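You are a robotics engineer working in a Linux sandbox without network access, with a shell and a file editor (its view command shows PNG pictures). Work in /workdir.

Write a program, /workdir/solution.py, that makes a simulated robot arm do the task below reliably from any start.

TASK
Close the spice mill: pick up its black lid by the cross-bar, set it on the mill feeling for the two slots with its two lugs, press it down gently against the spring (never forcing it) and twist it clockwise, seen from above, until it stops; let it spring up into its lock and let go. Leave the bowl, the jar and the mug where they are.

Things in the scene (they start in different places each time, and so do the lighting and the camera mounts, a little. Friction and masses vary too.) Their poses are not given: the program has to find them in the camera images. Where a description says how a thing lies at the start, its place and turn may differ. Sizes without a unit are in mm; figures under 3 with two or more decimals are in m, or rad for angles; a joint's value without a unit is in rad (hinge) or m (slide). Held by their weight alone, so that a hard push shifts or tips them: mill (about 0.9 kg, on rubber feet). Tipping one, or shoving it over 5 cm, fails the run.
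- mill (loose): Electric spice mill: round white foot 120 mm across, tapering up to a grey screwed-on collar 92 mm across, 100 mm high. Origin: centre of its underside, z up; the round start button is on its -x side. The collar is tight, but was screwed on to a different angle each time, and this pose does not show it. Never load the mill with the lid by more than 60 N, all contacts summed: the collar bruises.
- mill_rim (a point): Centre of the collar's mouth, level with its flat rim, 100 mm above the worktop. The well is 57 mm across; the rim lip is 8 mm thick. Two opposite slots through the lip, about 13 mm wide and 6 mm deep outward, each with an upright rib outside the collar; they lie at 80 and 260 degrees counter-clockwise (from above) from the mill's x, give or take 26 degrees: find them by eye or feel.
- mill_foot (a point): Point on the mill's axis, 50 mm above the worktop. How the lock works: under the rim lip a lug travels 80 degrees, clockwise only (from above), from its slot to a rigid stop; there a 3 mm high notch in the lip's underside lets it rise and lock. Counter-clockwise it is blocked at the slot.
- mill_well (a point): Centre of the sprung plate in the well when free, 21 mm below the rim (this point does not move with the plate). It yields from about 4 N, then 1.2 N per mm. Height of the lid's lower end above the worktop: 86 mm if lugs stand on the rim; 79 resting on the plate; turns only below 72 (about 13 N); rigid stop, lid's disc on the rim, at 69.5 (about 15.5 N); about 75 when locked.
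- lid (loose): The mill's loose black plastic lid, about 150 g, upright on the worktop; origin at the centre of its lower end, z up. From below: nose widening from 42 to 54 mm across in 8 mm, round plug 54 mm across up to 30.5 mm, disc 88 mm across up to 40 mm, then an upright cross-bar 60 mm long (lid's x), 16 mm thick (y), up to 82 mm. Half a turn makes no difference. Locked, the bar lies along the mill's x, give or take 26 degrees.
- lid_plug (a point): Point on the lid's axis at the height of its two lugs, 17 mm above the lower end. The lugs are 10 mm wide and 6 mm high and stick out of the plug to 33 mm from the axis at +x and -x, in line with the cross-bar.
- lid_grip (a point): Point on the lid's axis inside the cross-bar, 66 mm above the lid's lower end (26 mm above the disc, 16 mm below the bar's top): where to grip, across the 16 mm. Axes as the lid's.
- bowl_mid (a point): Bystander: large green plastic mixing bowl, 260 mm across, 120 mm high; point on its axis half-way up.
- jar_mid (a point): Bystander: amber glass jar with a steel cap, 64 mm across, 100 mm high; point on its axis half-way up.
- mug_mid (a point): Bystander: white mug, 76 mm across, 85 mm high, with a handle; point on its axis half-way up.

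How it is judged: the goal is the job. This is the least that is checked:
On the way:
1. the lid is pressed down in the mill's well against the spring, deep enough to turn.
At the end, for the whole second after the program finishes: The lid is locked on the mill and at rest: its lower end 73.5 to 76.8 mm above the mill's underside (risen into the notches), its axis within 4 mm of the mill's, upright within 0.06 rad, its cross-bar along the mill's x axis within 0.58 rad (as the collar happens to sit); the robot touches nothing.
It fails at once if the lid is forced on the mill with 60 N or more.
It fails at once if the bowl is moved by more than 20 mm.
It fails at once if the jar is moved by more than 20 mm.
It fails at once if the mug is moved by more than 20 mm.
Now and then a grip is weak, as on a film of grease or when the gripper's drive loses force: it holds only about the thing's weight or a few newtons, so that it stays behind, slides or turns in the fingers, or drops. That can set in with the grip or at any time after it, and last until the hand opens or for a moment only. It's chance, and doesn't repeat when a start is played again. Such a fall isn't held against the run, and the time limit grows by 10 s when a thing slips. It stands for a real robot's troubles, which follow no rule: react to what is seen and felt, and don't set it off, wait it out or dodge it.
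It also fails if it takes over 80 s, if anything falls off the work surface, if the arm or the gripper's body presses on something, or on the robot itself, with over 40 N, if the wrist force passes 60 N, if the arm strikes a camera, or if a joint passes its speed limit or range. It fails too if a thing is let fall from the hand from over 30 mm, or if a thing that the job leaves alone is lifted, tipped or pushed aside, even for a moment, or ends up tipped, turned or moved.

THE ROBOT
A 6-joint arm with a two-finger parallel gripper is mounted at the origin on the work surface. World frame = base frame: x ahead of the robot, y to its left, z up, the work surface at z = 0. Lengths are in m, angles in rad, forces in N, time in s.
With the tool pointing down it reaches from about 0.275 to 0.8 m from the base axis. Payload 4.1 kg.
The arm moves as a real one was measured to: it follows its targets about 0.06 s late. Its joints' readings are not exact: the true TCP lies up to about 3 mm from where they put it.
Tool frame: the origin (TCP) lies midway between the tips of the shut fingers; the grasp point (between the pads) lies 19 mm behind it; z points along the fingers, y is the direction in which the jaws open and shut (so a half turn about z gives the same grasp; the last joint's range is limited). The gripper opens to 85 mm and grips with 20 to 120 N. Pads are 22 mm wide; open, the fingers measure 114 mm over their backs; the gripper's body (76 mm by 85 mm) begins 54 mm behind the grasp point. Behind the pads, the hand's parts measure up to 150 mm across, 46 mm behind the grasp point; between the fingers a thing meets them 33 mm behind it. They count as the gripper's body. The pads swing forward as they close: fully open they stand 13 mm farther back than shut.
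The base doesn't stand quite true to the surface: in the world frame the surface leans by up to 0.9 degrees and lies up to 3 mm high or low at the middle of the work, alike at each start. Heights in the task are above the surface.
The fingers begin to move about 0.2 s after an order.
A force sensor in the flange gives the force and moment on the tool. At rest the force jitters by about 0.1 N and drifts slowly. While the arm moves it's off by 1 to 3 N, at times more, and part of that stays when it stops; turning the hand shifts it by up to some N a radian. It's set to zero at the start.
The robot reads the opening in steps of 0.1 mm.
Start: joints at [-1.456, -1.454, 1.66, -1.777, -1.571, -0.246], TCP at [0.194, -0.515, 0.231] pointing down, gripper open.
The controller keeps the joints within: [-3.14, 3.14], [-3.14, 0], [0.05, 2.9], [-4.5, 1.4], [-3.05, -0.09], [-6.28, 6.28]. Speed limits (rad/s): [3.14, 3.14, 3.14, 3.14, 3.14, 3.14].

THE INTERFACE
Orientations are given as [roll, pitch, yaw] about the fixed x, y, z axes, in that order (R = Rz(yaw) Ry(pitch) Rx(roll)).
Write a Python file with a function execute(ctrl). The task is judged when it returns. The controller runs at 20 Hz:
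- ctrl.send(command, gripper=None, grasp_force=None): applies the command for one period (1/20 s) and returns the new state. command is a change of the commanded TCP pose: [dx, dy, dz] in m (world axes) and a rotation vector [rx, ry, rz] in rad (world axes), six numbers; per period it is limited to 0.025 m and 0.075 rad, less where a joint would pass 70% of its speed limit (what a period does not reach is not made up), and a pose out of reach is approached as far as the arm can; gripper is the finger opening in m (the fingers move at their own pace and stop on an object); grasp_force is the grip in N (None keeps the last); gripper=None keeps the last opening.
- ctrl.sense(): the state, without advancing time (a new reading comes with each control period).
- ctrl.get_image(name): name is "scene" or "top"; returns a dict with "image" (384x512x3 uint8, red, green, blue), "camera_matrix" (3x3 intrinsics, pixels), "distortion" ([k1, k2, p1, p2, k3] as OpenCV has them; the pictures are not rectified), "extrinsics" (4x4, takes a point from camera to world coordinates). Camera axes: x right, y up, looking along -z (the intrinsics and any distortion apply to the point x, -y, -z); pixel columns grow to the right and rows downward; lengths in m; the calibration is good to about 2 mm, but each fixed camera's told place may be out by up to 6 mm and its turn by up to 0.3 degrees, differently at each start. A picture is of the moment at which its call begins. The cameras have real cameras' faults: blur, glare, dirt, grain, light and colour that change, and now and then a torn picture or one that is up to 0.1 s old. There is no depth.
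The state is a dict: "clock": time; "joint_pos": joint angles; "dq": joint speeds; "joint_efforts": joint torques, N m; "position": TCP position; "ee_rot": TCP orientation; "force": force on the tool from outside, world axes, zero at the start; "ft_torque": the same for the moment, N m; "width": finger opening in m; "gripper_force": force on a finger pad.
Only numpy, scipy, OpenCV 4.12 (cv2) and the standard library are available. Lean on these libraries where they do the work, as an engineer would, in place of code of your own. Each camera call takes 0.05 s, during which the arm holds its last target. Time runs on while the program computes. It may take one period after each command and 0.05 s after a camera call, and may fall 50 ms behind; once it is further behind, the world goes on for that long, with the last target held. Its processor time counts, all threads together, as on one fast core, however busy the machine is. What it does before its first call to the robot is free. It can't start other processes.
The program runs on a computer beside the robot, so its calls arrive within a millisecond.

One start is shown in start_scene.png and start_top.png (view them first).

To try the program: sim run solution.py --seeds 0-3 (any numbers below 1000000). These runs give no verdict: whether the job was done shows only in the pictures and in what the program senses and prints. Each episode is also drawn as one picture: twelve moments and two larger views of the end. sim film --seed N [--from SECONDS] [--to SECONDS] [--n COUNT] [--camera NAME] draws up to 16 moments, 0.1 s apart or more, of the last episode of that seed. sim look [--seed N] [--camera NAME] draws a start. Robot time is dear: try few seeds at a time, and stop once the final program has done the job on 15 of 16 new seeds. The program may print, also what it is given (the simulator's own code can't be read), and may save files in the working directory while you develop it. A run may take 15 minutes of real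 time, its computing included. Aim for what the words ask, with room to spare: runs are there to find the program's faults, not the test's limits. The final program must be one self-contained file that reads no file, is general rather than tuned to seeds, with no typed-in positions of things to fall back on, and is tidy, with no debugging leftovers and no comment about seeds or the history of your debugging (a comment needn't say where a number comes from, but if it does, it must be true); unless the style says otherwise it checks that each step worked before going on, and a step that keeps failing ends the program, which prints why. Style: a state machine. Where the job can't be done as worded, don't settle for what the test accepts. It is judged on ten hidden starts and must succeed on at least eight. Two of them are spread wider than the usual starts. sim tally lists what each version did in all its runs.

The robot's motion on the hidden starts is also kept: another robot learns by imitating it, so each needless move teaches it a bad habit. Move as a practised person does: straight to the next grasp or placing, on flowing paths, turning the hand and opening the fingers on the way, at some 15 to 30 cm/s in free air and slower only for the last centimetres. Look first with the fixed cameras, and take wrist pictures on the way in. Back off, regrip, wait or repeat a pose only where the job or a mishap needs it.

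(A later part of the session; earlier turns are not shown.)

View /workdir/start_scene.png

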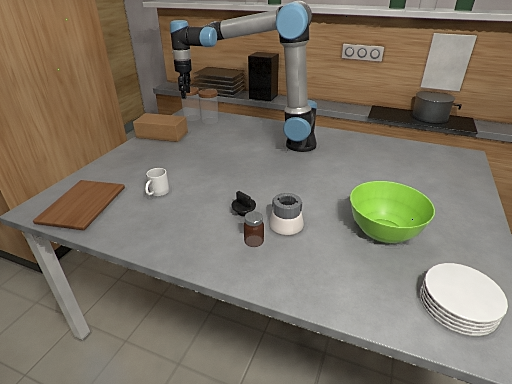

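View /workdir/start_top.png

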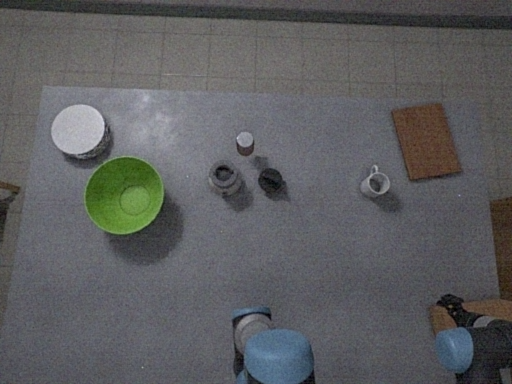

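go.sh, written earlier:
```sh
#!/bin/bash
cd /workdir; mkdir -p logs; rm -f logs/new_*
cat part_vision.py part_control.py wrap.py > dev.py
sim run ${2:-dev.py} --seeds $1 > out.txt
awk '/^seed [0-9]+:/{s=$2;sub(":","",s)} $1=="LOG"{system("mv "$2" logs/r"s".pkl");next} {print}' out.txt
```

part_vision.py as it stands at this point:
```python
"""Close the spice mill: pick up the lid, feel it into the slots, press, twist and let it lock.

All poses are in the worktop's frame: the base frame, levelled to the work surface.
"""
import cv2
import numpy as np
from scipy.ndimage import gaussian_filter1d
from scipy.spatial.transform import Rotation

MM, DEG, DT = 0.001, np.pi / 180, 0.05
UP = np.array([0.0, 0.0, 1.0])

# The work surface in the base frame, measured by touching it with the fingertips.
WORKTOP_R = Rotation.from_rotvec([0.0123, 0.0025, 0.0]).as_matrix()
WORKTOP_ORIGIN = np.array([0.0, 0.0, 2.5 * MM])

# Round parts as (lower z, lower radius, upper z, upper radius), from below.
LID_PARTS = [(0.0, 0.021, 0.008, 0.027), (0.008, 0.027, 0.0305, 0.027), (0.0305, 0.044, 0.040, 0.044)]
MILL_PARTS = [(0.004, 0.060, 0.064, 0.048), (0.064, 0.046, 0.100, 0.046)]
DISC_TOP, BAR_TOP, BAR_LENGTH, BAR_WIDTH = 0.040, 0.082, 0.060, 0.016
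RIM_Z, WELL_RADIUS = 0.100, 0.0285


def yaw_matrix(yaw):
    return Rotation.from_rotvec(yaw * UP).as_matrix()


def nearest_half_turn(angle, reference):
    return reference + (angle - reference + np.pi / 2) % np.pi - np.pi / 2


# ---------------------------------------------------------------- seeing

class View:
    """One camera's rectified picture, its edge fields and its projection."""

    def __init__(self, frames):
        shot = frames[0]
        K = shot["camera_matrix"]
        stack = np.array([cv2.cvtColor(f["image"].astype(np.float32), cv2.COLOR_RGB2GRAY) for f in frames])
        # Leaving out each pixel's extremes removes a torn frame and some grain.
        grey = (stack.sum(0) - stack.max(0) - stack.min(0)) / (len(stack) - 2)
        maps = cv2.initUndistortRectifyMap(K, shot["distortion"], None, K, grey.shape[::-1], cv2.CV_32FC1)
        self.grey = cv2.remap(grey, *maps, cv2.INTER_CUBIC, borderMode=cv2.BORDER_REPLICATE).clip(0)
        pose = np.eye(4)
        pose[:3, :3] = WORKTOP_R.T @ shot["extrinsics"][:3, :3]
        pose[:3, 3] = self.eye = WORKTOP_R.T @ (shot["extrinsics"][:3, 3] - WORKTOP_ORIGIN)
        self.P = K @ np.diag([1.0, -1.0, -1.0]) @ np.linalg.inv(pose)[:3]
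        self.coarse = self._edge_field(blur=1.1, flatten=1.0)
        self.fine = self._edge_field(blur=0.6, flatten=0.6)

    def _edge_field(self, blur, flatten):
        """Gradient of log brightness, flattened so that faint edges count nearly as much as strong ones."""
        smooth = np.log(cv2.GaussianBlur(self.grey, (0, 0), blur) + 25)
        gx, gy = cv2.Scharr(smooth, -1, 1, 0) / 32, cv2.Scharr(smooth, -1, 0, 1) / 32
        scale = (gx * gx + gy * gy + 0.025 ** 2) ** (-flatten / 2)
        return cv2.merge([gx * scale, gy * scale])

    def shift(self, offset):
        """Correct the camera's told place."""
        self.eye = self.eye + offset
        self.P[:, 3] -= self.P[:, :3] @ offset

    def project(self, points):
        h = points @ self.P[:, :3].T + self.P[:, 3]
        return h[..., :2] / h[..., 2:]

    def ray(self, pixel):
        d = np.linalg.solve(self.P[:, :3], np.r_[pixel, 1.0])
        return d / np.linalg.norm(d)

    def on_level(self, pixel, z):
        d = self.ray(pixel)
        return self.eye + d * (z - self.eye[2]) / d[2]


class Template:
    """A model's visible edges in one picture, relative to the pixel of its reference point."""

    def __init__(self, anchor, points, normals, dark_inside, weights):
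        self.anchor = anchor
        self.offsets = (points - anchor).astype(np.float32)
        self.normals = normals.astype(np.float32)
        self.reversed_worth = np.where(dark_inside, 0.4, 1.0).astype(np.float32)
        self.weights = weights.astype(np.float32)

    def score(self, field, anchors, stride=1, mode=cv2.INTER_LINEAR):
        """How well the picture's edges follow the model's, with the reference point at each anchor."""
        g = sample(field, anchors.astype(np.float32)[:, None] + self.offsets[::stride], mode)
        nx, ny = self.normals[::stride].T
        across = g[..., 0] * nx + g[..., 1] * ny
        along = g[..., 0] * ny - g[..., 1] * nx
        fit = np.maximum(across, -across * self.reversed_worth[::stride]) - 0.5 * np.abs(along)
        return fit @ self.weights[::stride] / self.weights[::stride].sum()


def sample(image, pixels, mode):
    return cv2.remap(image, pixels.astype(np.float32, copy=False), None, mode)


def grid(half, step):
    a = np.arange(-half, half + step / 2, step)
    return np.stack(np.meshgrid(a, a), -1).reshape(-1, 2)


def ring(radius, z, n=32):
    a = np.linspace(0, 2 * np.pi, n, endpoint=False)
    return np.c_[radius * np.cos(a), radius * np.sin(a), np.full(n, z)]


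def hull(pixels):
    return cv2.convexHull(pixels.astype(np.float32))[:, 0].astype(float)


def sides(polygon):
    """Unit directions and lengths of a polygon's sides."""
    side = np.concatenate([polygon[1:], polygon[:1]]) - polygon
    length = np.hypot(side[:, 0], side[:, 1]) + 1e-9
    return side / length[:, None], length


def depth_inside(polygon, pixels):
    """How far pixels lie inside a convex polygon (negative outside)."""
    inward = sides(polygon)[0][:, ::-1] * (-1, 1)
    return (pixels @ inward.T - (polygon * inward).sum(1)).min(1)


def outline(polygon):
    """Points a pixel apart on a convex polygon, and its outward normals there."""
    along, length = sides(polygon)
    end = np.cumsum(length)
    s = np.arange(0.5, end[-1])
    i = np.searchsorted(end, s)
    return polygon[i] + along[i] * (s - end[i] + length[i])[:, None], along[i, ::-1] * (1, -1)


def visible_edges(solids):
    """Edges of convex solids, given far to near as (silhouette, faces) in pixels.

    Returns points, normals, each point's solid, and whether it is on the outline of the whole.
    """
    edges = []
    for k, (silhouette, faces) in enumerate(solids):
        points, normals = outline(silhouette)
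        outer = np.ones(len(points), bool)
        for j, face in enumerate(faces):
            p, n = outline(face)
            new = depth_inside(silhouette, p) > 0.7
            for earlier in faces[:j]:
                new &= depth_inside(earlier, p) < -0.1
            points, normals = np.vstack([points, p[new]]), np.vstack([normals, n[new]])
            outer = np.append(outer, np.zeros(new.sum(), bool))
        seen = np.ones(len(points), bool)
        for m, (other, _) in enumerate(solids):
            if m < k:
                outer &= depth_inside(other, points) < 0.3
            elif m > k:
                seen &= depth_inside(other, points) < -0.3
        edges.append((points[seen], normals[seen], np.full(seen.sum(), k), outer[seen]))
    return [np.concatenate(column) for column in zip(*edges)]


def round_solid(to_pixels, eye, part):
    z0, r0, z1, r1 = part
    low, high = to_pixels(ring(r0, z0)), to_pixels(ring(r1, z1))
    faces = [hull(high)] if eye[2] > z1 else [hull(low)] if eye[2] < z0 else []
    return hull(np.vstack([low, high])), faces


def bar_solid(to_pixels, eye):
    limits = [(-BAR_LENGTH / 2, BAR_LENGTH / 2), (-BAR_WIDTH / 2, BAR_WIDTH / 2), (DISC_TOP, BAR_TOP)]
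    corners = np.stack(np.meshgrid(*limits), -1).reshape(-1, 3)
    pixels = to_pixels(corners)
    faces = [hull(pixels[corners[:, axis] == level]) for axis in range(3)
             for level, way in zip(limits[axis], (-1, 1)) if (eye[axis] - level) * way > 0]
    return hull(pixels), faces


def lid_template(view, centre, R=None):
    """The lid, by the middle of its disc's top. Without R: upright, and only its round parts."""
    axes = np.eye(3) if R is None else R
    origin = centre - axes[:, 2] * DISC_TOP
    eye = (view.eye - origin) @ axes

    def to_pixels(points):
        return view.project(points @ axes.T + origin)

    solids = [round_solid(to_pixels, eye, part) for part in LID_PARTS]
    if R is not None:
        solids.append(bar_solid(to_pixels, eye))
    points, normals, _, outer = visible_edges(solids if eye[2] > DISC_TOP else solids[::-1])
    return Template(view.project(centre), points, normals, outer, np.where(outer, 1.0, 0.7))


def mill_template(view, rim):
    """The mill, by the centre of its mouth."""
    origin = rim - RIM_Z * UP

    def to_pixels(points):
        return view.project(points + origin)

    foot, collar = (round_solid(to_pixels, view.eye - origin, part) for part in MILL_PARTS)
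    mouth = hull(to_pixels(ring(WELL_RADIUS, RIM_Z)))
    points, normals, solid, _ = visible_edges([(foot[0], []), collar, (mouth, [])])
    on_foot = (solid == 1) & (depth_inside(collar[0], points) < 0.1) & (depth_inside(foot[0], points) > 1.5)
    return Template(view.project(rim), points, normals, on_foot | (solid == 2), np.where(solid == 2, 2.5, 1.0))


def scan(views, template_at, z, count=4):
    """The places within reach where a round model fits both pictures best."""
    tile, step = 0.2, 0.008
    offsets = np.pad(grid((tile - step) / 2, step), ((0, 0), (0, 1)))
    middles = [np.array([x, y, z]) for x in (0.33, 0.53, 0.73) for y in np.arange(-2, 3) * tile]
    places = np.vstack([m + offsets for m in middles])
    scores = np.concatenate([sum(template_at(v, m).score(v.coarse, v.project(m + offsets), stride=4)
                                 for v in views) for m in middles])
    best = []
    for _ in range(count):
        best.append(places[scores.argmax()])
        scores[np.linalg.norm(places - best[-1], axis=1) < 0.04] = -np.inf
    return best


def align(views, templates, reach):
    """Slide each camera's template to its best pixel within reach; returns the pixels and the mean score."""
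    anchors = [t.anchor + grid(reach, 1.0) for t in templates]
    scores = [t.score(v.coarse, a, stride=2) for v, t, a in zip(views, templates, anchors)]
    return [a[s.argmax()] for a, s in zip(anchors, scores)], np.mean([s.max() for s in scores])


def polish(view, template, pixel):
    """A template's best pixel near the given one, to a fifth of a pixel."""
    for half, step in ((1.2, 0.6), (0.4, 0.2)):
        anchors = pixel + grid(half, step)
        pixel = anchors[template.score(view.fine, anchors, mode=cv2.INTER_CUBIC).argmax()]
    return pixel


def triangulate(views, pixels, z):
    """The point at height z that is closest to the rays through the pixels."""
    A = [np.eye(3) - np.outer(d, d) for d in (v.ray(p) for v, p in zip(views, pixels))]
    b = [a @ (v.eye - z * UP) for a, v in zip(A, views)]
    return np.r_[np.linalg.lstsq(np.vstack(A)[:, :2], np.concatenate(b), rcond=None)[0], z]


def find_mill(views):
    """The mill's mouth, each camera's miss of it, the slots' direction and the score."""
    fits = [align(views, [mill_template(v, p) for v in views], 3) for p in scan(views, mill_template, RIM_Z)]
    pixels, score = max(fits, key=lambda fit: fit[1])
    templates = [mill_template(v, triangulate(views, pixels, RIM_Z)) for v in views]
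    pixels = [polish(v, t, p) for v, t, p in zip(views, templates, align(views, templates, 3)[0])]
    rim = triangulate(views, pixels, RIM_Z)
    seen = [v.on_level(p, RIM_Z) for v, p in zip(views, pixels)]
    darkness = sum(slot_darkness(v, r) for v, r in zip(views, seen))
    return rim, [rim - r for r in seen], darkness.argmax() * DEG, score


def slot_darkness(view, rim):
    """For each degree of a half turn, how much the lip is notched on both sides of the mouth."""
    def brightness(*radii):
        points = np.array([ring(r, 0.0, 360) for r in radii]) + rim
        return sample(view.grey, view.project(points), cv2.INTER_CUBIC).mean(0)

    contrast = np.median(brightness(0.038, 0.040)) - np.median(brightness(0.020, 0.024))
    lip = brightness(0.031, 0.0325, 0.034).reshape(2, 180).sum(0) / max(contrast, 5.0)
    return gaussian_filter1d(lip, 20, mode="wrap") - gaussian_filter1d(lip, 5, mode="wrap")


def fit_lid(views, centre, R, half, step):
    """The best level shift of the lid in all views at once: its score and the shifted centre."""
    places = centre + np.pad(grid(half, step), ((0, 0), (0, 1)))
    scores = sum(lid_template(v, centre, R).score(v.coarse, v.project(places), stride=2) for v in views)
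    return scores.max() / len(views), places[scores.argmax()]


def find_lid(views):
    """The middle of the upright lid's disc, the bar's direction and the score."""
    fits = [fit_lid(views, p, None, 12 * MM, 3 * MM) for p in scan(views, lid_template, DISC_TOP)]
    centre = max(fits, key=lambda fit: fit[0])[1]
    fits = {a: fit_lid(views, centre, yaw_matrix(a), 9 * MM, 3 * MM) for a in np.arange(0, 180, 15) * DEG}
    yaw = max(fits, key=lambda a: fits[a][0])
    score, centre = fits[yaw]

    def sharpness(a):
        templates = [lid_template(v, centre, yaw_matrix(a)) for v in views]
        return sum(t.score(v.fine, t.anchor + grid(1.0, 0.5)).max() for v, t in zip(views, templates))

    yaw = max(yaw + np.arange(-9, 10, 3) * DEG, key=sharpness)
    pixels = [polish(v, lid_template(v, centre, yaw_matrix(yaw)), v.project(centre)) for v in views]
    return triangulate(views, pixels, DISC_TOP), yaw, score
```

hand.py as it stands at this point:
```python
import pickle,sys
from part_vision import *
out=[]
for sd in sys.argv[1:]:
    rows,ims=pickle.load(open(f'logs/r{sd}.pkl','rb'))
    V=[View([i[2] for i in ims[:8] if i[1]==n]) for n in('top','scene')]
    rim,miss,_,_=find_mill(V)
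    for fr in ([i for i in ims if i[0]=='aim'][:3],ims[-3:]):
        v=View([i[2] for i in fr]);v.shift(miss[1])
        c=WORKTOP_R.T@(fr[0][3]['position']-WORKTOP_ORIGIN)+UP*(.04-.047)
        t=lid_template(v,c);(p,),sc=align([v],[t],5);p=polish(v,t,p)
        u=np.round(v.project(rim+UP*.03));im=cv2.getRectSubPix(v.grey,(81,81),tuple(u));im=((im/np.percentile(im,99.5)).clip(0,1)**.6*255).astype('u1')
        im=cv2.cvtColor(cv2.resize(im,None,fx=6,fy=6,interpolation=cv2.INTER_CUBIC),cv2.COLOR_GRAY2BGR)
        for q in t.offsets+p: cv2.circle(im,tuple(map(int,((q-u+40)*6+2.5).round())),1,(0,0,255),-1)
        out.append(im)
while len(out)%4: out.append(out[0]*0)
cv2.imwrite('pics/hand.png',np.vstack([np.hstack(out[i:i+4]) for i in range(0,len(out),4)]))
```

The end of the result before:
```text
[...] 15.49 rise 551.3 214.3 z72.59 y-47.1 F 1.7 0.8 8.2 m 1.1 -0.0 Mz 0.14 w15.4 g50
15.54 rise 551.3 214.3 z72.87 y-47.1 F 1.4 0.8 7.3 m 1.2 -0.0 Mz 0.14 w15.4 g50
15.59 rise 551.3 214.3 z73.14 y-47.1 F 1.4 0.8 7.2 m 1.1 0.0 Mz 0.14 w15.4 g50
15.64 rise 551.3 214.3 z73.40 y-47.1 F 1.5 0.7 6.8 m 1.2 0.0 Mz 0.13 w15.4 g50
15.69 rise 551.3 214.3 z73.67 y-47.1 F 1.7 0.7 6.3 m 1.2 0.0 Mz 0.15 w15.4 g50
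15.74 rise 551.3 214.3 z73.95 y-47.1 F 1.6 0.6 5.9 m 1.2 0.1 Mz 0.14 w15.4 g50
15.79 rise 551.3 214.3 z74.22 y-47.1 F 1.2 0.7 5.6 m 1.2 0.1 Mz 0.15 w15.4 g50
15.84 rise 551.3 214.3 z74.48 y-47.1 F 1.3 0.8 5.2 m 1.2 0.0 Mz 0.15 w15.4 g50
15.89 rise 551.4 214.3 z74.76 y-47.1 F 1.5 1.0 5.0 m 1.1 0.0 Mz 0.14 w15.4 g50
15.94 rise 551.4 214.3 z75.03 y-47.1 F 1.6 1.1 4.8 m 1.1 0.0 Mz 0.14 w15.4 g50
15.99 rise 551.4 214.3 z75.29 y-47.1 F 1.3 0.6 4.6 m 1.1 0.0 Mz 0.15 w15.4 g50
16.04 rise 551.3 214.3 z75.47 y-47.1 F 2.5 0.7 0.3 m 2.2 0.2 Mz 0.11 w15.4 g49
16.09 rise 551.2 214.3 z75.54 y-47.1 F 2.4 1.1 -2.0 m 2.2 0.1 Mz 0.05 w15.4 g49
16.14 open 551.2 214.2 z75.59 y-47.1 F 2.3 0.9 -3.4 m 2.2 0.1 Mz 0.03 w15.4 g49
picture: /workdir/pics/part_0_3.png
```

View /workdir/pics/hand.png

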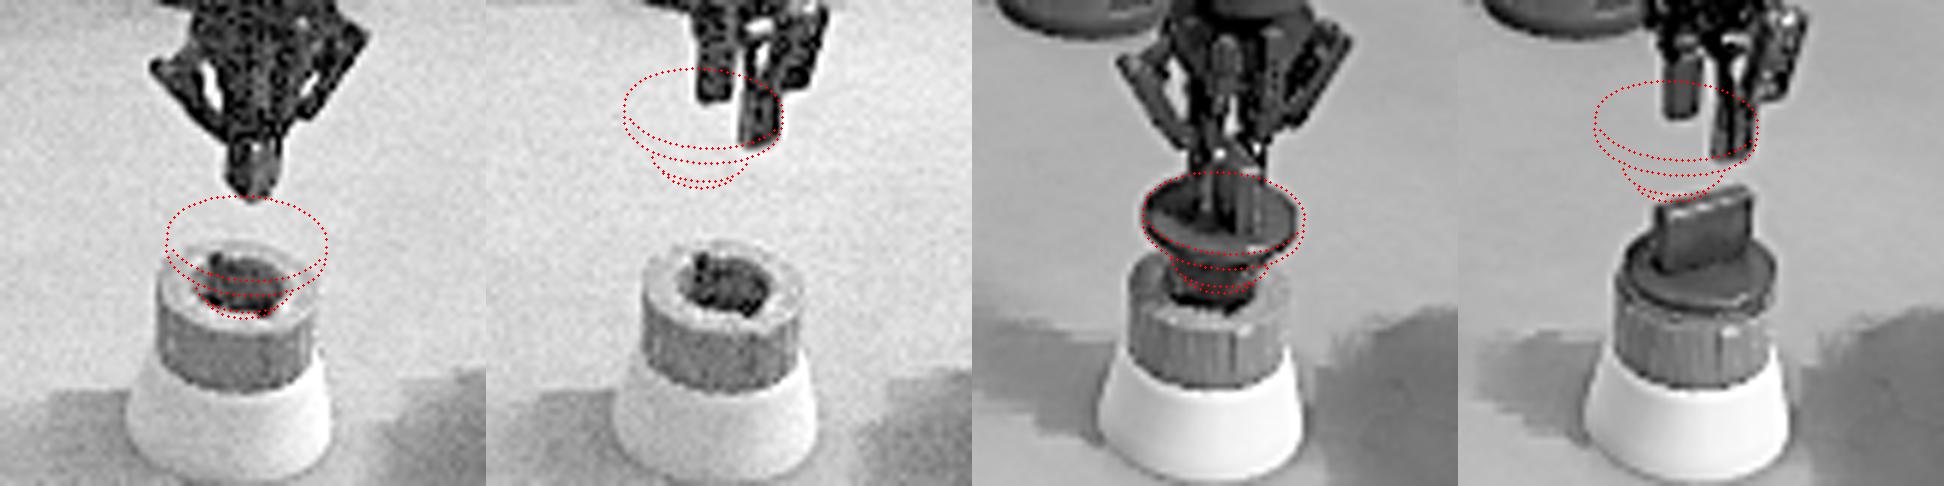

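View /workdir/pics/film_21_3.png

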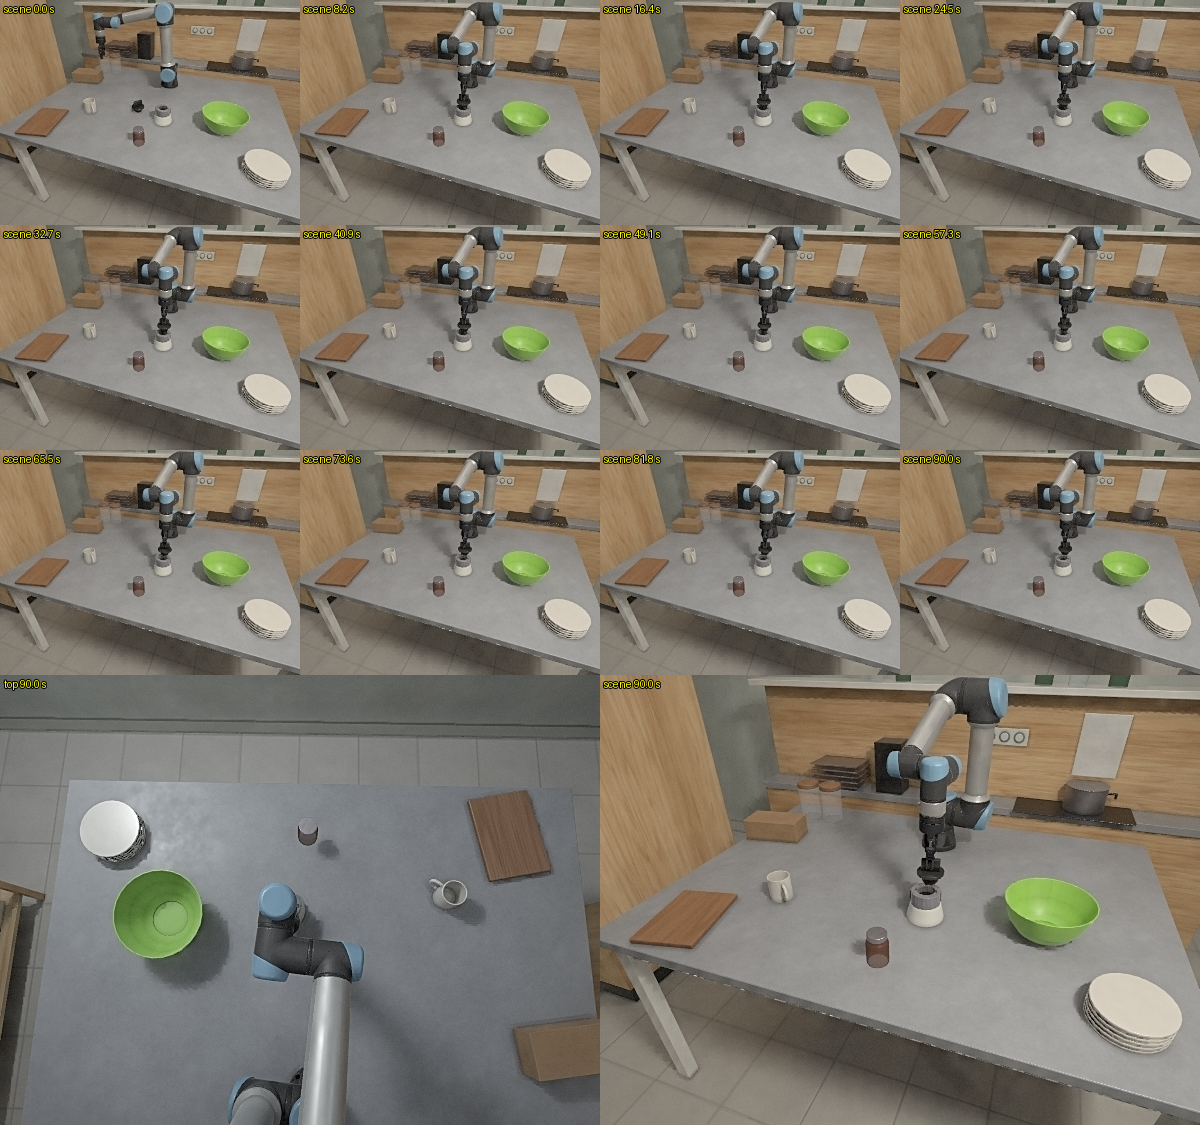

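```bash
cd /workdir; python3 - <<'E'
s=open('part_vision.py').read()
s=s.replace('''def find_lid(views):
    """The middle of the upright lid's disc, the bar's direction and the score."""
    fits = [fit_lid(views, p, None, 12 * MM, 3 * MM) for p in scan(views, lid_template, DISC_TOP)]
''','''def find_upright_lid(views, places):
    """The upright lid near the best of some places: the middle of its disc, its axes and the score."""
    fits = [fit_lid(views, p, None, 12 * MM, 3 * MM) for p in places]
''').replace("return triangulate(views, pixels, DISC_TOP), yaw, score","return triangulate(views, pixels, centre[2]), yaw_matrix(yaw), score")
open('part_vision.py','w').write(s)
E
cat > part_control.py <<'E'

# ---------------------------------------------------------------- moving and feeling

SPEED, TURN_RATE, RAMP_TIME = 0.29, 1.3, 0.45
OPENING, GRIP_FORCE = 0.046, 50.0
LEVER = 0.315               # from the force sensor to the held lid's plug
TOOL_FLIP = np.diag([1.0, -1.0, -1.0])      # from the lid's axes to those of the hand holding it


def flat(v):
    return v * (1.0, 1.0, 0.0)


def rotation_between(R0, R1):
    return Rotation.from_matrix(R1 @ R0.T).as_rotvec()


def heading(R):
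    return np.arctan2(R[1, 0], R[0, 0])


def beyond(value, band):
    """The part of a value that lies outside a dead band."""
    return value - np.clip(value, -band, band)


def duration(move, turn=0.0):
    cruise = max(np.linalg.norm(move) / SPEED, np.linalg.norm(turn) / TURN_RATE)
    return cruise + RAMP_TIME if cruise > RAMP_TIME else max(2 * np.sqrt(cruise * RAMP_TIME), 4 * DT)


def ease(t, start, end):
    """Progress from 0 to 1 between two times: smooth ramps with a steady speed between."""
    span = end - start
    ramp, t = min(RAMP_TIME, span / 2), np.clip(t - start, 0, span)
    s = min(t, span - t)
    covered = s / 2 - ramp / (2 * np.pi) * np.sin(np.pi * s / ramp) if s < ramp else s - ramp / 2
    return covered / (span - ramp) if t < span / 2 else 1 - covered / (span - ramp)


class Arm:
    """The robot in the worktop's frame, with its commanded pose and tared wrist loads."""

    def __init__(self, ctrl):
        self.ctrl = ctrl
        self.opening = None
        self.loads = deque(maxlen=3)
        self.zero = np.zeros(6)
        state = ctrl.sense()
        self._read(state)
        self.target = WORKTOP_R.T @ (state["position"] - WORKTOP_ORIGIN)
        self.R = WORKTOP_R.T @ Rotation.from_euler("xyz", state["ee_rot"]).as_matrix()
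        self.yaw = heading(self.R)      # counted on through whole turns

    def _read(self, state):
        self.width, self.pad_force = state["width"], state["gripper_force"]
        self.loads.append(np.r_[WORKTOP_R.T @ state["force"], WORKTOP_R.T @ state["ft_torque"]])

    def tare(self):
        self.zero = np.mean(self.loads, 0)

    @property
    def push(self):
        """Upward force on the tool."""
        return self.loads[-1][2] - self.zero[2]

    @property
    def mean_push(self):
        return np.mean(self.loads, 0)[2] - self.zero[2]

    @property
    def drag(self):
        """Moment against a clockwise turn."""
        return self.loads[-1][5] - self.zero[5]

    @property
    def side_load(self):
        """Level force on the lid, from the moments: they drift far less than the forces as the hand turns."""
        moment = self.loads[-1][3:] - self.zero[3:]
        return np.array([-moment[1], moment[0], 0.0]) / LEVER

    @property
    def empty(self):
        return self.width < BAR_WIDTH / 2

    @property
    def firm(self):
        return self.pad_force > GRIP_FORCE / 2 and abs(self.width - BAR_WIDTH) < 2.5 * MM

    def look(self, camera, count):
        frames = []
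        for _ in range(count):
            frames.append(self.ctrl.get_image(camera))
            self._read(self.ctrl.sense())
        return View(frames)

    def step(self, move=np.zeros(3), turn=np.zeros(3)):
        self.target = self.target + move
        self.R = Rotation.from_rotvec(turn).as_matrix() @ self.R
        self.yaw += turn[2]
        self._read(self.ctrl.send(np.r_[WORKTOP_R @ move, WORKTOP_R @ turn], self.opening, GRIP_FORCE))

    def feel(self, rise, turn=0.0, slack=0.5):
        """One step up and about the vertical, giving way to side loads above the slack."""
        load = self.side_load
        size = np.linalg.norm(load)
        give = load / max(size, slack) * min(0.12 * beyond(size, slack), 0.6) * MM
        self.step(give + rise * UP, turn * UP)

    def wait(self, done, seconds):
        for _ in range(round(seconds / DT)):
            if done():
                break
            self.step()
        return done()

    def glide(self, legs, turn=(np.zeros(3), 0.0, DT), alarm=None, close_ahead=None):
        """Blend overlapping legs (vector, start time, end time) and a turn into one flowing move.

        Returns False, after braking, if the alarm goes off on the way.
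        """
        end = max(leg[2] for leg in legs + [turn])
        for t in np.arange(0, end, DT):
            def share(vector, start, stop):
                return vector * (ease(t + DT, start, stop) - ease(t, start, stop))

            if close_ahead and t > end - close_ahead:
                self.opening = 0.0
            move, spin = sum(share(*leg) for leg in legs), share(*turn)
            self.step(move, spin)
            if alarm and alarm():
                if not self.bumped():
                    for rest in (0.75, 0.5, 0.25):
                        self.step(move * rest, spin * rest)
                return False
        return True

    def shift(self, move, alarm=None):
        return self.glide([(move, 0.0, duration(move))], alarm=alarm)

    def bumped(self):
        return self.push > 10.0 or np.linalg.norm(self.side_load) > 5.0


# ---------------------------------------------------------------- the job

GRIP_Z = 0.047              # the TCP above the lid's lower end, with the pads on the grip point
CLEAR_Z = 0.16              # TCP height at which the fingers pass over everything
CARRY_Z, ON_RIM, ON_PLATE = 0.132, 0.086, 0.079     # heights of the lid's lower end
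LOCK_RISE = 5.5 * MM        # from the rigid stop up into the notches
TWIST = 80 * DEG
SLOT_LEAD = 6 * DEG         # land this far before the slots, so that a clockwise turn finds them
MIN_SCORE = 0.45
MAX_VISITS = 6


class Stuck(Exception):
    """The job cannot go on."""


class CloseMill:
    """State machine: each state is a method that does one step, checks it and returns the next state."""

    def __init__(self, ctrl):
        self.arm = Arm(ctrl)
        self.rim = self.slot_yaw = self.camera_shifts = None
        self.lid_centre = self.lid_R = None
        self.sag = 0.0              # how far the lid has slid down in the fingers
        self.entry_yaw = None       # the hand's yaw when the lugs went through the slots
        self.bottom = None          # TCP height with the lid on its rigid stop
        self.trouble = "none"

    def run(self):
        state, visits = self.survey, Counter()
        while state:
            visits[state.__name__] += 1
            if visits[state.__name__] > MAX_VISITS:
                raise Stuck(f"'{state.__name__}' keeps failing (last trouble: {self.trouble})")
            state = state()

    def mishap(self, trouble, state):
        print(f"{trouble}; next: {state.__name__}")
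        self.trouble = trouble
        return state

    @property
    def lid_z(self):
        return self.arm.target[2] - GRIP_Z - self.sag

    def view(self, camera, count=3):
        view = self.arm.look(camera, count)
        view.shift(self.camera_shifts[camera])
        return view

    def sight_lid(self, z):
        """See the lid over the mill as if its lower end were at height z.

        Returns its offset from the mill's axis, the level direction to the camera, the fall of the
        line of sight per unit of distance, and the score.
        """
        view = self.view("scene")
        centre = flat(self.rim) + (z + DISC_TOP) * UP
        template = lid_template(view, centre)
        anchors = view.project(centre - 0.012 * UP) + grid(8, 1.0)
        scores = template.score(view.coarse, anchors)
        seen = view.on_level(polish(view, template, anchors[scores.argmax()]), centre[2])
        sight = view.eye - centre
        distance = np.linalg.norm(flat(sight))
        return seen - centre, flat(sight) / distance, sight[2] / distance, scores.max()

    # -- the ordinary course

    def survey(self):
        """Find the mill, its slots and the lid with both cameras."""
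        views = [self.arm.look(camera, 4) for camera in CAMERAS]
        self.rim, misses, self.slot_yaw, score = find_mill(views)
        if score < MIN_SCORE:
            return self.mishap("the mill is not seen", self.survey)
        self.camera_shifts = dict(zip(CAMERAS, misses))
        for view, miss in zip(views, misses):
            view.shift(miss)
        self.lid_centre, self.lid_R, score = find_upright_lid(views, scan(views, lid_template, DISC_TOP))
        if score < MIN_SCORE:
            return self.mishap("the lid is not seen", self.survey)
        return self.reach

    def reach(self):
        """Swing over to the lid and come down astride its bar."""
        arm, axis = self.arm, self.lid_R[:, 2]
        turn = min((rotation_between(arm.R, self.lid_R @ yaw_matrix(a) @ TOOL_FLIP) for a in (0, np.pi)),
                   key=np.linalg.norm)
        grip = self.lid_centre + axis * (GRIP_Z - DISC_TOP)
        near = np.linalg.norm(flat(grip - arm.target)) < 0.03 and axis[2] > 0.95
        height = max(arm.target[2], grip[2] + 0.05) if near else max(CLEAR_Z, grip[2] + 0.06)
        descent = axis * (grip[2] - height) / axis[2]
        over = grip - descent - arm.target
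        lift = max(over[2], 0.0) * UP
        start = 0.6 * duration(lift) if lift[2] > 0.01 else 0.0
        arrive = max(start + duration(over - lift, turn), 0.6)
        sink = arrive - (0.1 if near else 0.35)
        arm.opening = OPENING
        arm.tare()
        legs = [(lift, 0.0, duration(lift)), (over - lift, start, arrive),
                (descent, sink, sink + duration(descent) + 0.15)]
        if not arm.glide(legs, (turn, start, arrive), arm.bumped, close_ahead=0.2):
            return self.mishap("the hand bumped into something", self.recover)
        return self.grasp

    def grasp(self):
        arm = self.arm
        arm.opening = 0.0
        if not arm.wait(lambda: arm.firm, 0.9):
            return self.mishap("no firm hold on the bar", self.recover)
        arm.step()
        self.sag = 0.0
        return self.carry

    def carry(self):
        """Lift the lid and take it over the mill, turning its lugs toward the slots."""
        arm = self.arm
        start = arm.target
        turn = (nearest_half_turn(self.slot_yaw + SLOT_LEAD, arm.yaw) - arm.yaw) * UP
        lift, over = (CARRY_Z - self.lid_z) * UP, flat(self.rim - start)
        leave = 0.55 * duration(lift)
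        arrive = leave + duration(over, turn)

        def can_put_back():
            return np.linalg.norm(flat(arm.target - start)) < 5 * MM

        def alarm():
            return arm.empty or arm.bumped() or (not arm.firm and can_put_back())

        if arm.glide([(lift, 0.0, duration(lift)), (over, leave, arrive)], (turn, leave, arrive), alarm):
            return self.aim
        if arm.empty:
            return self.mishap("the lid slipped out of the fingers", self.recover)
        return self.mishap("the lid is not safe in the fingers", self.put_down)

    def aim(self):
        """See how the lid hangs over the mill, and bring its nose down to the mouth."""
        arm = self.arm
        arm.step()
        offset, toward, slope, score = self.sight_lid(self.lid_z)
        arm.tare()
        print('aim', offset / MM, offset @ toward / MM, score)
        if arm.empty:
            return self.mishap("the lid slipped out of the fingers", self.recover)
        if score < 0.3:
            offset = np.zeros(3)
        # A lid that hangs lower looks the same as one that is nearer to the camera.
        nearer = offset @ toward
        slid = nearer > 11 * MM or (nearer > 0 and not arm.firm)
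        if slid:
            self.sag += nearer * slope
            offset = offset - nearer * toward
        descent = min(RIM_Z + (8 if slid else 5) * MM - self.lid_z, 0.0) * UP
        arm.glide([(-offset, 0.0, 0.4), (descent, 0.0, 0.55)], alarm=lambda: arm.push > 4.0)
        return self.enter

    def enter(self):
        """Lower the plug into the well, letting its tapered nose centre it."""
        arm = self.arm
        heights = deque(maxlen=10)
        while self.lid_z > ON_PLATE + 4 * MM:
            if arm.empty:
                return self.mishap("the lid slipped out of the fingers", self.recover)
            if self.lid_z < ON_RIM + 2 * MM and arm.push > 1.8:
                return self.seek
            heights.append(self.lid_z)
            if len(heights) == heights.maxlen and heights[0] - heights[-1] < 0.4 * MM:
                return self.mishap("the lid stopped above the slots", self.recentre)
            free = arm.firm and self.sag == 0.0 and arm.mean_push < 1.2 and self.lid_z > ON_RIM + 1.5 * MM
            arm.feel(-np.clip((4.5 - arm.push) * (0.3 if free else 0.1), -0.4, 1.1 if free else 0.35) * MM)
        return self.press

    def seek(self):
        """Slide the lugs lightly along the rim, clockwise first, until they sink into the slots."""
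        arm = self.arm
        start, rim_level = arm.yaw, None
        for end, pace in ((-18 * DEG, -0.6 * DEG), (20 * DEG, 0.8 * DEG), (-175 * DEG, -0.9 * DEG)):
            while (start + end - arm.yaw) * pace > 0:
                if not arm.firm:
                    return self.mishap("the grip went weak", self.regrip)
                if rim_level is None or arm.mean_push > 2.5:
                    rim_level = self.lid_z
                caught = -arm.drag * np.sign(pace) > 0.2
                if caught or self.lid_z < rim_level - 1.2 * MM:
                    return self.press
                arm.feel(-np.clip((3.5 - arm.push) * 0.07, -0.3, 0.3) * MM, pace)
        return self.mishap("no slots were felt", self.recentre)

    def press(self):
        """Press the lid just onto its rigid stop and ease off; the spring must still be pushing."""
        arm = self.arm
        floor = arm.target[2] - 0.045
        while arm.push < 18.5:
            if not arm.firm:
                return self.mishap("the grip went weak", self.regrip)
            if arm.target[2] < floor:
                return self.mishap("nothing was felt under the lid", self.recover)
            free = self.sag == 0.0 and arm.mean_push < 1.2 and self.lid_z > ON_PLATE + 2.5 * MM
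            sink = 0.8 if free else np.clip((19.0 - arm.push) * 0.06, 0.2, 0.4)
            arm.feel(-sink * MM, np.clip(beyond(arm.drag, 0.05), -0.1, 0.1) * 4 * DEG, slack=1.0)
        self.bottom = arm.target[2] + 0.4 * MM
        for _ in range(3):
            arm.feel(0.4 * MM, slack=1.0)
        if arm.push < 10.0:
            return self.mishap("the lugs are still on the rim", self.seek)
        if self.entry_yaw is None:
            self.entry_yaw = arm.yaw
        return self.twist

    def twist(self):
        """Turn clockwise at that depth until the lugs meet their stop."""
        arm = self.arm
        pace = 0.0
        while arm.drag < 0.3:
            if not arm.firm:
                return self.mishap("the grip went weak", self.regrip)
            left = TWIST - (self.entry_yaw - arm.yaw)
            if left < -25 * DEG:
                self.entry_yaw = None
                return self.mishap("the lid turns without meeting a stop", self.press)
            pace = min(pace + 0.5 * DEG, np.clip(0.25 * (left - 3 * DEG), 0.5 * DEG, 2.8 * DEG))
            arm.feel(0.0, -pace, slack=1.3)
        return self.let_rise

    def let_rise(self):
        """Follow the lid up, lugs lightly on their stop; how far the spring lifts it shows if it locked."""
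        arm = self.arm
        while arm.push > 3.0 and arm.target[2] < self.bottom + LOCK_RISE + 3 * MM:
            if not arm.firm:
                return self.mishap("the grip went weak", self.regrip)
            rise = 0.5 if arm.target[2] < self.bottom + LOCK_RISE - 1 * MM else 0.2
            arm.feel(rise * MM, np.clip(beyond(arm.drag, 0.12) * 2.5, 0.0, 0.5) * DEG, slack=1.3)
        risen = arm.target[2] - self.bottom
        print('risen', risen / MM, 'turned', (self.entry_yaw - arm.yaw) / DEG, 'slot err', (nearest_half_turn(self.entry_yaw, self.slot_yaw) - self.slot_yaw) / DEG, 'mill err', (arm.target - self.rim)[:2] / MM)
        if not -1.0 * MM < risen - LOCK_RISE < 2.5 * MM:
            return self.mishap(f"the lid rose {risen / MM:.1f} mm, not into its lock", self.press)
        return self.release

    def release(self):
        """Let go, lift the hand clear and see that the lid stays down on the mill."""
        arm = self.arm
        self.open_hand()
        arm.shift(0.065 * UP)
        offset, toward, slope, score = self.sight_lid(0.075)
        print('final', offset / MM, offset @ toward * slope / MM, score)
        return None

    # -- mishaps

    def open_hand(self):
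        arm = self.arm
        arm.opening = OPENING
        if not arm.wait(lambda: arm.width > 0.026 and arm.pad_force < 1.0, 1.5):
            raise Stuck("the fingers do not open")

    def regrip(self):
        """Take a fresh hold of the lid where it sits in the mill."""
        arm = self.arm
        if arm.empty:
            return self.recover
        self.open_hand()
        arm.shift((ON_PLATE + GRIP_Z - arm.target[2]) * UP * (arm.target[2] < ON_PLATE + GRIP_Z))
        arm.opening = 0.0
        if not arm.wait(lambda: arm.firm, 0.9):
            return self.mishap("no firm hold on the bar", self.regrip)
        self.sag = self.lid_z - ON_PLATE + 0.1 * MM
        return self.press

    def recentre(self):
        """With the lid resting on the mill, see whether it is in the well or stands on the rim."""
        arm = self.arm
        offset, toward, slope, score = self.sight_lid(RIM_Z)
        nearer = offset @ toward
        height = RIM_Z - nearer * slope
        print('recentre', offset / MM, height, score)
        if np.linalg.norm(offset - nearer * toward) < 4 * MM and height < ON_RIM + 4 * MM:
            self.sag += self.lid_z - height
            return self.seek
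        self.sag += self.lid_z - RIM_Z
        arm.glide([(3 * MM * UP, 0.0, 0.25), (-offset, 0.15, 0.6)])
        return self.enter

    def put_down(self):
        """Lower an ill-held lid back onto the worktop."""
        arm = self.arm
        arm.shift(min(4 * MM - self.lid_z, 0.0) * UP, alarm=arm.bumped)
        return self.recover

    def recover(self):
        """Open the hand, lift it off the lid and find the lid again."""
        arm = self.arm
        self.open_hand()
        arm.shift(max(0.125 - arm.target[2], 0.0) * UP)
        views = [self.view("scene")]
        places = scan(views, lid_template, DISC_TOP)
        self.lid_centre, self.lid_R, score = find_upright_lid(views, places)
        print('recover', self.lid_centre, score)
        if score < 0.55:
            raise Stuck("lid lost")
        return self.reach


def execute(ctrl):
    try:
        CloseMill(ctrl).run()
        print("The lid is locked on the mill.")
    except Stuck as reason:
        print(f"Stopped: {reason}")
E
sed -i 's/^import cv2$/from collections import Counter, deque\n\nimport cv2/; s/^UP = np.array(\[0.0, 0.0, 1.0\])/&\nCAMERAS = ("top", "scene")/' part_vision.py
cat >> wrap.py <<'E'
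def _tagged(n,f):
    def g(self): _L.mark(n); return f(self)
    g.__name__=n; return g
for _n in 'survey reach grasp carry aim enter seek press twist let_rise release regrip recentre put_down recover step_aside'.split():
    if hasattr(CloseMill,_n): setattr(CloseMill,_n,_tagged(_n,getattr(CloseMill,_n)))
E
sed -i 's/_TMAX = 30/_TMAX = 45/' wrap.py
cat > phases.py <<'E'
import pickle,sys,itertools,numpy as np
for sd in sys.argv[1:]:
    rows,_=pickle.load(open(f'logs/r{sd}.pkl','rb'))
    print(sd,' '.join('%s:%.1f(%.0f)'%(k[:5],g[0][2]['clock'],max(r[2]['force'][2] for r in g)) for k,g in ((k,list(g)) for k,g in itertools.groupby(rows,lambda r:r[0]))))
E
./go.sh 0-3; python3 phases.py 0 1 2 3
```

```text
seed 0: ran (16.32 s, 0.12 s of it while the program computed)
  peaks (forces smoothed over 0.04 s; joint_speed as a share of its limit): {'wrist_N': 18.55, 'joint_speed': 0.51}
  printed:
    aim [-2.4881  1.2046 -0.    ] -2.175608070064295 0.6689958
    risen 7.000000000000061 turned 79.84428866477914 slot err 0.600000000000109 mill err [ 0.1014 -2.5424]
    final [-3.6683 -1.8037  0.    ] -2.628176431029615 0.6675715
    The lid is locked on the mill.
seed 1: ran (16.67 s, 0.12 s of it while the program computed)
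  peaks (forces smoothed over 0.04 s; joint_speed as a share of its limit): {'wrist_N': 17.07, 'joint_speed': 0.39}
  printed:
    aim [-0.5011  9.0416  0.    ] 4.071576070893717 0.54982096
    risen 6.800000000000056 turned 80.4096018958067 slot err -0.6000000000000645 mill err [-0.6484 -9.5011]
    final [ 4.5208 -1.0421  0.    ] 2.0148017022706988 0.5343973
    The lid is locked on the mill.
seed 2: ran (15.82 s, 0.12 s of it while the program computed)
  peaks (forces smoothed over 0.04 s; joint_speed as a share of its limit): {'wrist_N': 17.49, 'joint_speed': 0.31}
  printed:
    aim [ 0.3169  1.8491 -0.    ] 0.6189942942383367 0.684079
    risen 6.800000000000056 turned 79.8861353181198 slot err 1.273348190051931 mill err [-3.8076 -6.1828]
    final [-2.0076  1.4543  0.    ] -1.102064535629411 0.54660785
    The lid is locked on the mill.
seed 3: ran (15.48 s, 0.13 s of it while the program computed)
  peaks (forces smoothed over 0.04 s; joint_speed as a share of its limit): {'wrist_N': 19.08, 'joint_speed': 0.44}
  printed:
    aim [-2.6302  0.2748  0.    ] -2.462738638870084 0.5921102
    risen 6.60000000000005 turned 79.8736841919571 slot err -0.7348161330243996 mill err [-1.3625 -0.2711]
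    final [ 3.9949 -1.368   0.    ] 2.141812667250542 0.5999117
    The lid is locked on the mill.
seed 0 drawn, picture: /workdir/pics/film_25_0.png
seed 1 drawn, picture: /workdir/pics/film_25_1.png
seed 2 drawn, picture: /workdir/pics/film_25_2.png
seed 3 drawn, picture: /workdir/pics/film_25_3.png
4 run
0 reach:0.6(2) grasp:4.2(0) carry:4.5(0) aim:6.4(-1) enter:7.1(2) seek:8.2(2) press:8.6(19) twist:10.8(14) let_r:13.0(11) relea:14.0(2)
1 reach:0.6(3) grasp:4.3(1) carry:4.6(1) aim:6.7(0) enter:7.5(3) seek:8.5(4) press:9.1(17) twist:11.2(15) let_r:13.4(12) relea:14.3(2)
2 reach:0.6(2) grasp:3.6(2) carry:3.9(1) aim:5.9(-1) enter:6.7(1) seek:7.7(1) press:8.2(17) twist:10.4(14) let_r:12.6(10) relea:13.5(1)
3 reach:0.6(1) grasp:3.4(0) carry:3.7(0) aim:5.4(0) enter:6.1(4) seek:7.2(3) press:7.9(19) twist:10.1(13) let_r:12.3(11) relea:13.1(1)
```

```bash
cd /workdir; sed -i 's/^LOCK_RISE = 5.5 \* MM .*/LOCK_RISE = 6.8 * MM        # the hand rises this far from the rigid stop until the locked lid is unloaded/; s/self.bottom + LOCK_RISE + 3 \* MM/self.bottom + LOCK_RISE + 2.5 * MM/; s/self.bottom + LOCK_RISE - 1 \* MM/self.bottom + LOCK_RISE - 1.5 * MM/; s/if not -1.0 \* MM < risen - LOCK_RISE < 2.5 \* MM/if not -1.5 * MM < risen - LOCK_RISE < 2 * MM/' part_control.py; ./go.sh 4-15 | grep -v drawn; python3 phases.py $(seq 4 15)
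```

```text
seed 4: ran (17.67 s, 0.22 s of it while the program computed)
  peaks (forces smoothed over 0.04 s; joint_speed as a share of its limit): {'wrist_N': 18.54, 'joint_speed': 0.31}
  printed:
    aim [-6.9734 -0.5768  0.    ] -6.437107428954413 0.5687239
    risen 6.500000000000034 turned 79.86033145632047 slot err -2.8096963268966184 mill err [5.3018 0.571 ]
    final [76.1274 38.8419  0.    ] 44.739096373189625 0.55325097
    The lid is locked on the mill.
seed 5: ran (18.29 s, 0.09 s of it while the program computed)
  peaks (forces smoothed over 0.04 s; joint_speed as a share of its limit): {'wrist_N': 16.65, 'joint_speed': 0.34}
  printed:
    aim [-5.4402 -2.8874 -0.    ] -6.158956761194059 0.66064197
    risen 6.500000000000034 turned 79.30880251994199 slot err -1.2000000000000335 mill err [ 0.3283 -0.0592]
    final [-15.8427 -22.8263   0.    ] -13.259094505664052 0.53918654
    The lid is locked on the mill.
seed 6: ran (28.52 s, 0.22 s of it while the program computed)
  peaks (forces smoothed over 0.04 s; joint_speed as a share of its limit): {'wrist_N': 2.68, 'joint_speed': 0.43}
  printed:
    the lid is not safe in the fingers; next: put_down
    recover [0.4944 0.233  0.04  ] 0.58007455
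    no firm hold on the bar; next: recover
    recover [0.5289 0.2293 0.04  ] 0.57439363
    no firm hold on the bar; next: recover
    recover [0.4995 0.229  0.04  ] 0.5663854
    no firm hold on the bar; next: recover
    recover [0.5073 0.2279 0.04  ] 0.5722591
    no firm hold on the bar; next: recover
    recover [0.5093 0.228  0.04  ] 0.5820647
    no firm hold on the bar; next: recover
    recover [0.5073 0.2279 0.04  ] 0.56864077
    Stopped: 'reach' keeps failing (last trouble: no firm hold on the bar)
seed 7: ran (19.53 s, 0.13 s of it while the program computed)
  peaks (forces smoothed over 0.04 s; joint_speed as a share of its limit): {'wrist_N': 19.31, 'joint_speed': 0.43}
  printed:
    aim [-12.904   -2.7326   0.    ] -13.178197064491833 0.5875244
    the lid stopped above the slots; next: recentre
    recentre [4.7531 0.2311 0.    ] 0.09720480876114265 0.61650026
    risen 6.900000000000045 turned 80.8308536831319 slot err -5.088887490341627e-14 mill err [ 7.1487 -2.5687]
    final [-2.3436  0.1219  0.    ] -1.4131531466803546 0.658785
    The lid is locked on the mill.
seed 8: ran (16.52 s, 0.17 s of it while the program computed)
  peaks (forces smoothed over 0.04 s; joint_speed as a share of its limit): {'wrist_N': 18.07, 'joint_speed': 0.52}
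  printed:
    aim [ 0.4898 -1.8466  0.    ] -0.4257339220577268 0.49051112
    risen 6.700000000000039 turned 81.18720296699928 slot err -0.5999999999999245 mill err [-0.5042  1.3129]
    final [73.322  40.1542  0.    ] 45.39172743646524 0.5225051
    The lid is locked on the mill.
seed 9: ran (16.68 s, 0.08 s of it while the program computed)
  peaks (forces smoothed over 0.04 s; joint_speed as a share of its limit): {'wrist_N': 18.34, 'joint_speed': 0.38}
  printed:
    aim [ 1.2087 -1.31   -0.    ] 0.5120317806367471 0.6672533
    risen 6.300000000000027 turned 80.3812472575334 slot err -0.7454672485701381 mill err [-0.1251 -6.0762]
    final [2.702 0.995 0.   ] 1.4900429813729705 0.49712723
    The lid is locked on the mill.
seed 10: ran (16.99 s, 0.24 s of it while the program computed)
  peaks (forces smoothed over 0.04 s; joint_speed as a share of its limit): {'wrist_N': 16.88, 'joint_speed': 0.36}
  printed:
    aim [-1.5388  3.3477  0.    ] 0.6434151222496587 0.6100677
    risen 6.700000000000039 turned 79.88113749784777 slot err -2.236882352933825 mill err [ 0.4247 -4.2817]
    final [-12.6356 -13.4467   0.    ] -9.905451243334781 0.5554252
    The lid is locked on the mill.
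seed 11: ran (15.46 s, 0.26 s of it while the program computed)
  peaks (forces smoothed over 0.04 s; joint_speed as a share of its limit): {'wrist_N': 17.69, 'joint_speed': 0.33}
  printed:
    aim [-3.2655  2.0865 -0.    ] -2.7137637105843444 0.5142991
    risen 6.300000000000027 turned 79.9930937056956 slot err -0.9207059398672618 mill err [4.2565 3.4248]
    final [81.8145 19.0174  0.    ] 46.27583797020711 0.5442335
    The lid is locked on the mill.
seed 12: ran (17.78 s, 0.13 s of it while the program computed)
  peaks (forces smoothed over 0.04 s; joint_speed as a share of its limit): {'wrist_N': 20.36, 'joint_speed': 0.31}
  printed:
    aim [-2.1623  1.8031  0.    ] -1.2017618031529886 0.5140719
    risen 6.500000000000034 turned 79.85351958256146 slot err -3.8061904773938564 mill err [-1.6508 -3.9747]
    final [-9.9028 -3.3151  0.    ] -5.667147291759415 0.5859632
    The lid is locked on the mill.
seed 13: ran (17.7 s, 0.25 s of it while the program computed)
  peaks (forces smoothed over 0.04 s; joint_speed as a share of its limit): {'wrist_N': 18.47, 'joint_speed': 0.31}
  printed:
    aim [ 0.1498  5.6606 -0.    ] 2.3347629960445664 0.5523251
    risen 6.300000000000027 turned 79.55023518013503 slot err -1.532165979978608 mill err [-3.9073 -4.8525]
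    final [3.8257 1.2569 0.    ] 2.100356848279572 0.5124172
    The lid is locked on the mill.
seed 14: ran (16.68 s, 0.08 s of it while the program computed)
  peaks (forces smoothed over 0.04 s; joint_speed as a share of its limit): {'wrist_N': 20.09, 'joint_speed': 0.31}
  printed:
    aim [-0.8663 -0.4632 -0.    ] -0.9740187041179162 0.5526989
    risen 6.500000000000034 turned 79.93336497403534 slot err -2.5789048150837095 mill err [ 3.456  -2.0933]
    final [-2.7232  1.2988  0.    ] -1.114151426186133 0.5422817
    The lid is locked on the mill.
seed 15: ran (16.28 s, 0.13 s of it while the program computed)
  peaks (forces smoothed over 0.04 s; joint_speed as a share of its limit): {'wrist_N': 17.93, 'joint_speed': 0.31}
  printed:
    aim [-7.1581 -2.1316 -0.    ] -7.359925225732289 0.64608055
    risen 6.700000000000039 turned 80.95971469973331 slot err -1.1999999999997282 mill err [ 3.531  -7.4157]
    final [-18.8548  -7.173    0.    ] -11.742793712654787 0.5096997
    The lid is locked on the mill.
12 run
4 reach:0.7(2) grasp:4.8(1) carry:5.1(1) aim:7.6(-0) enter:8.3(4) seek:9.2(6) press:10.1(19) twist:12.4(14) let_r:14.6(11) relea:15.3(1)
5 reach:0.5(3) grasp:4.6(2) carry:4.9(0) aim:7.5(-1) enter:8.2(4) seek:10.3(6) press:10.9(17) twist:13.0(13) let_r:15.2(12) relea:15.9(2)
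6 reach:0.6(2) grasp:4.4(1) carry:4.7(1) put_d:5.1(-0) recov:5.6(2) reach:6.8(2) grasp:8.3(0) recov:9.2(2) reach:10.5(2) grasp:12.6(1) recov:13.5(2) reach:14.8(2) grasp:17.0(0) recov:17.9(2) reach:19.2(2) grasp:21.6(1) recov:22.5(1) reach:23.8(2) grasp:25.1(1) recov:26.0(2)
7 reach:0.6(2) grasp:3.7(1) carry:4.0(1) aim:5.7(-0) enter:6.5(4) recen:7.4(3) enter:8.0(1) seek:10.5(1) press:11.0(20) twist:14.0(14) let_r:16.3(11) relea:17.2(2)
8 reach:0.6(2) grasp:4.3(1) carry:4.6(1) aim:6.7(-0) enter:7.5(4) seek:8.4(5) press:9.0(18) twist:11.1(14) let_r:13.4(12) relea:14.2(1)
9 reach:0.5(3) grasp:4.4(1) carry:4.7(0) aim:6.8(-1) enter:7.5(3) seek:8.6(3) press:9.2(18) twist:11.4(12) let_r:13.6(10) relea:14.3(2)
10 reach:0.7(2) grasp:4.3(1) carry:4.6(0) aim:7.1(0) enter:7.8(1) seek:8.8(2) press:9.5(17) twist:11.6(14) let_r:13.8(11) relea:14.6(2)
11 reach:0.7(2) grasp:3.7(2) carry:4.0(1) aim:5.6(-0) enter:6.3(4) seek:7.6(5) press:8.2(18) twist:10.2(14) let_r:12.4(11) relea:13.1(2)
12 reach:0.6(2) grasp:4.7(2) carry:5.0(0) aim:7.4(-0) enter:8.2(6) seek:9.5(7) press:10.4(21) twist:12.5(14) let_r:14.7(10) relea:15.4(1)
13 reach:0.7(2) grasp:5.0(1) carry:5.3(2) aim:7.8(-0) enter:8.5(5) seek:9.6(7) press:10.3(19) twist:12.4(13) let_r:14.7(11) relea:15.3(2)
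14 reach:0.5(2) grasp:4.4(2) carry:4.7(0) aim:6.6(-1) enter:7.4(5) seek:8.6(6) press:9.3(20) twist:11.4(13) let_r:13.6(11) relea:14.3(2)
15 reach:0.6(2) grasp:3.3(3) carry:3.6(1) aim:6.2(0) enter:7.0(5) seek:8.1(5) press:8.7(19) twist:10.8(15) let_r:13.1(13) relea:13.9(2)
```

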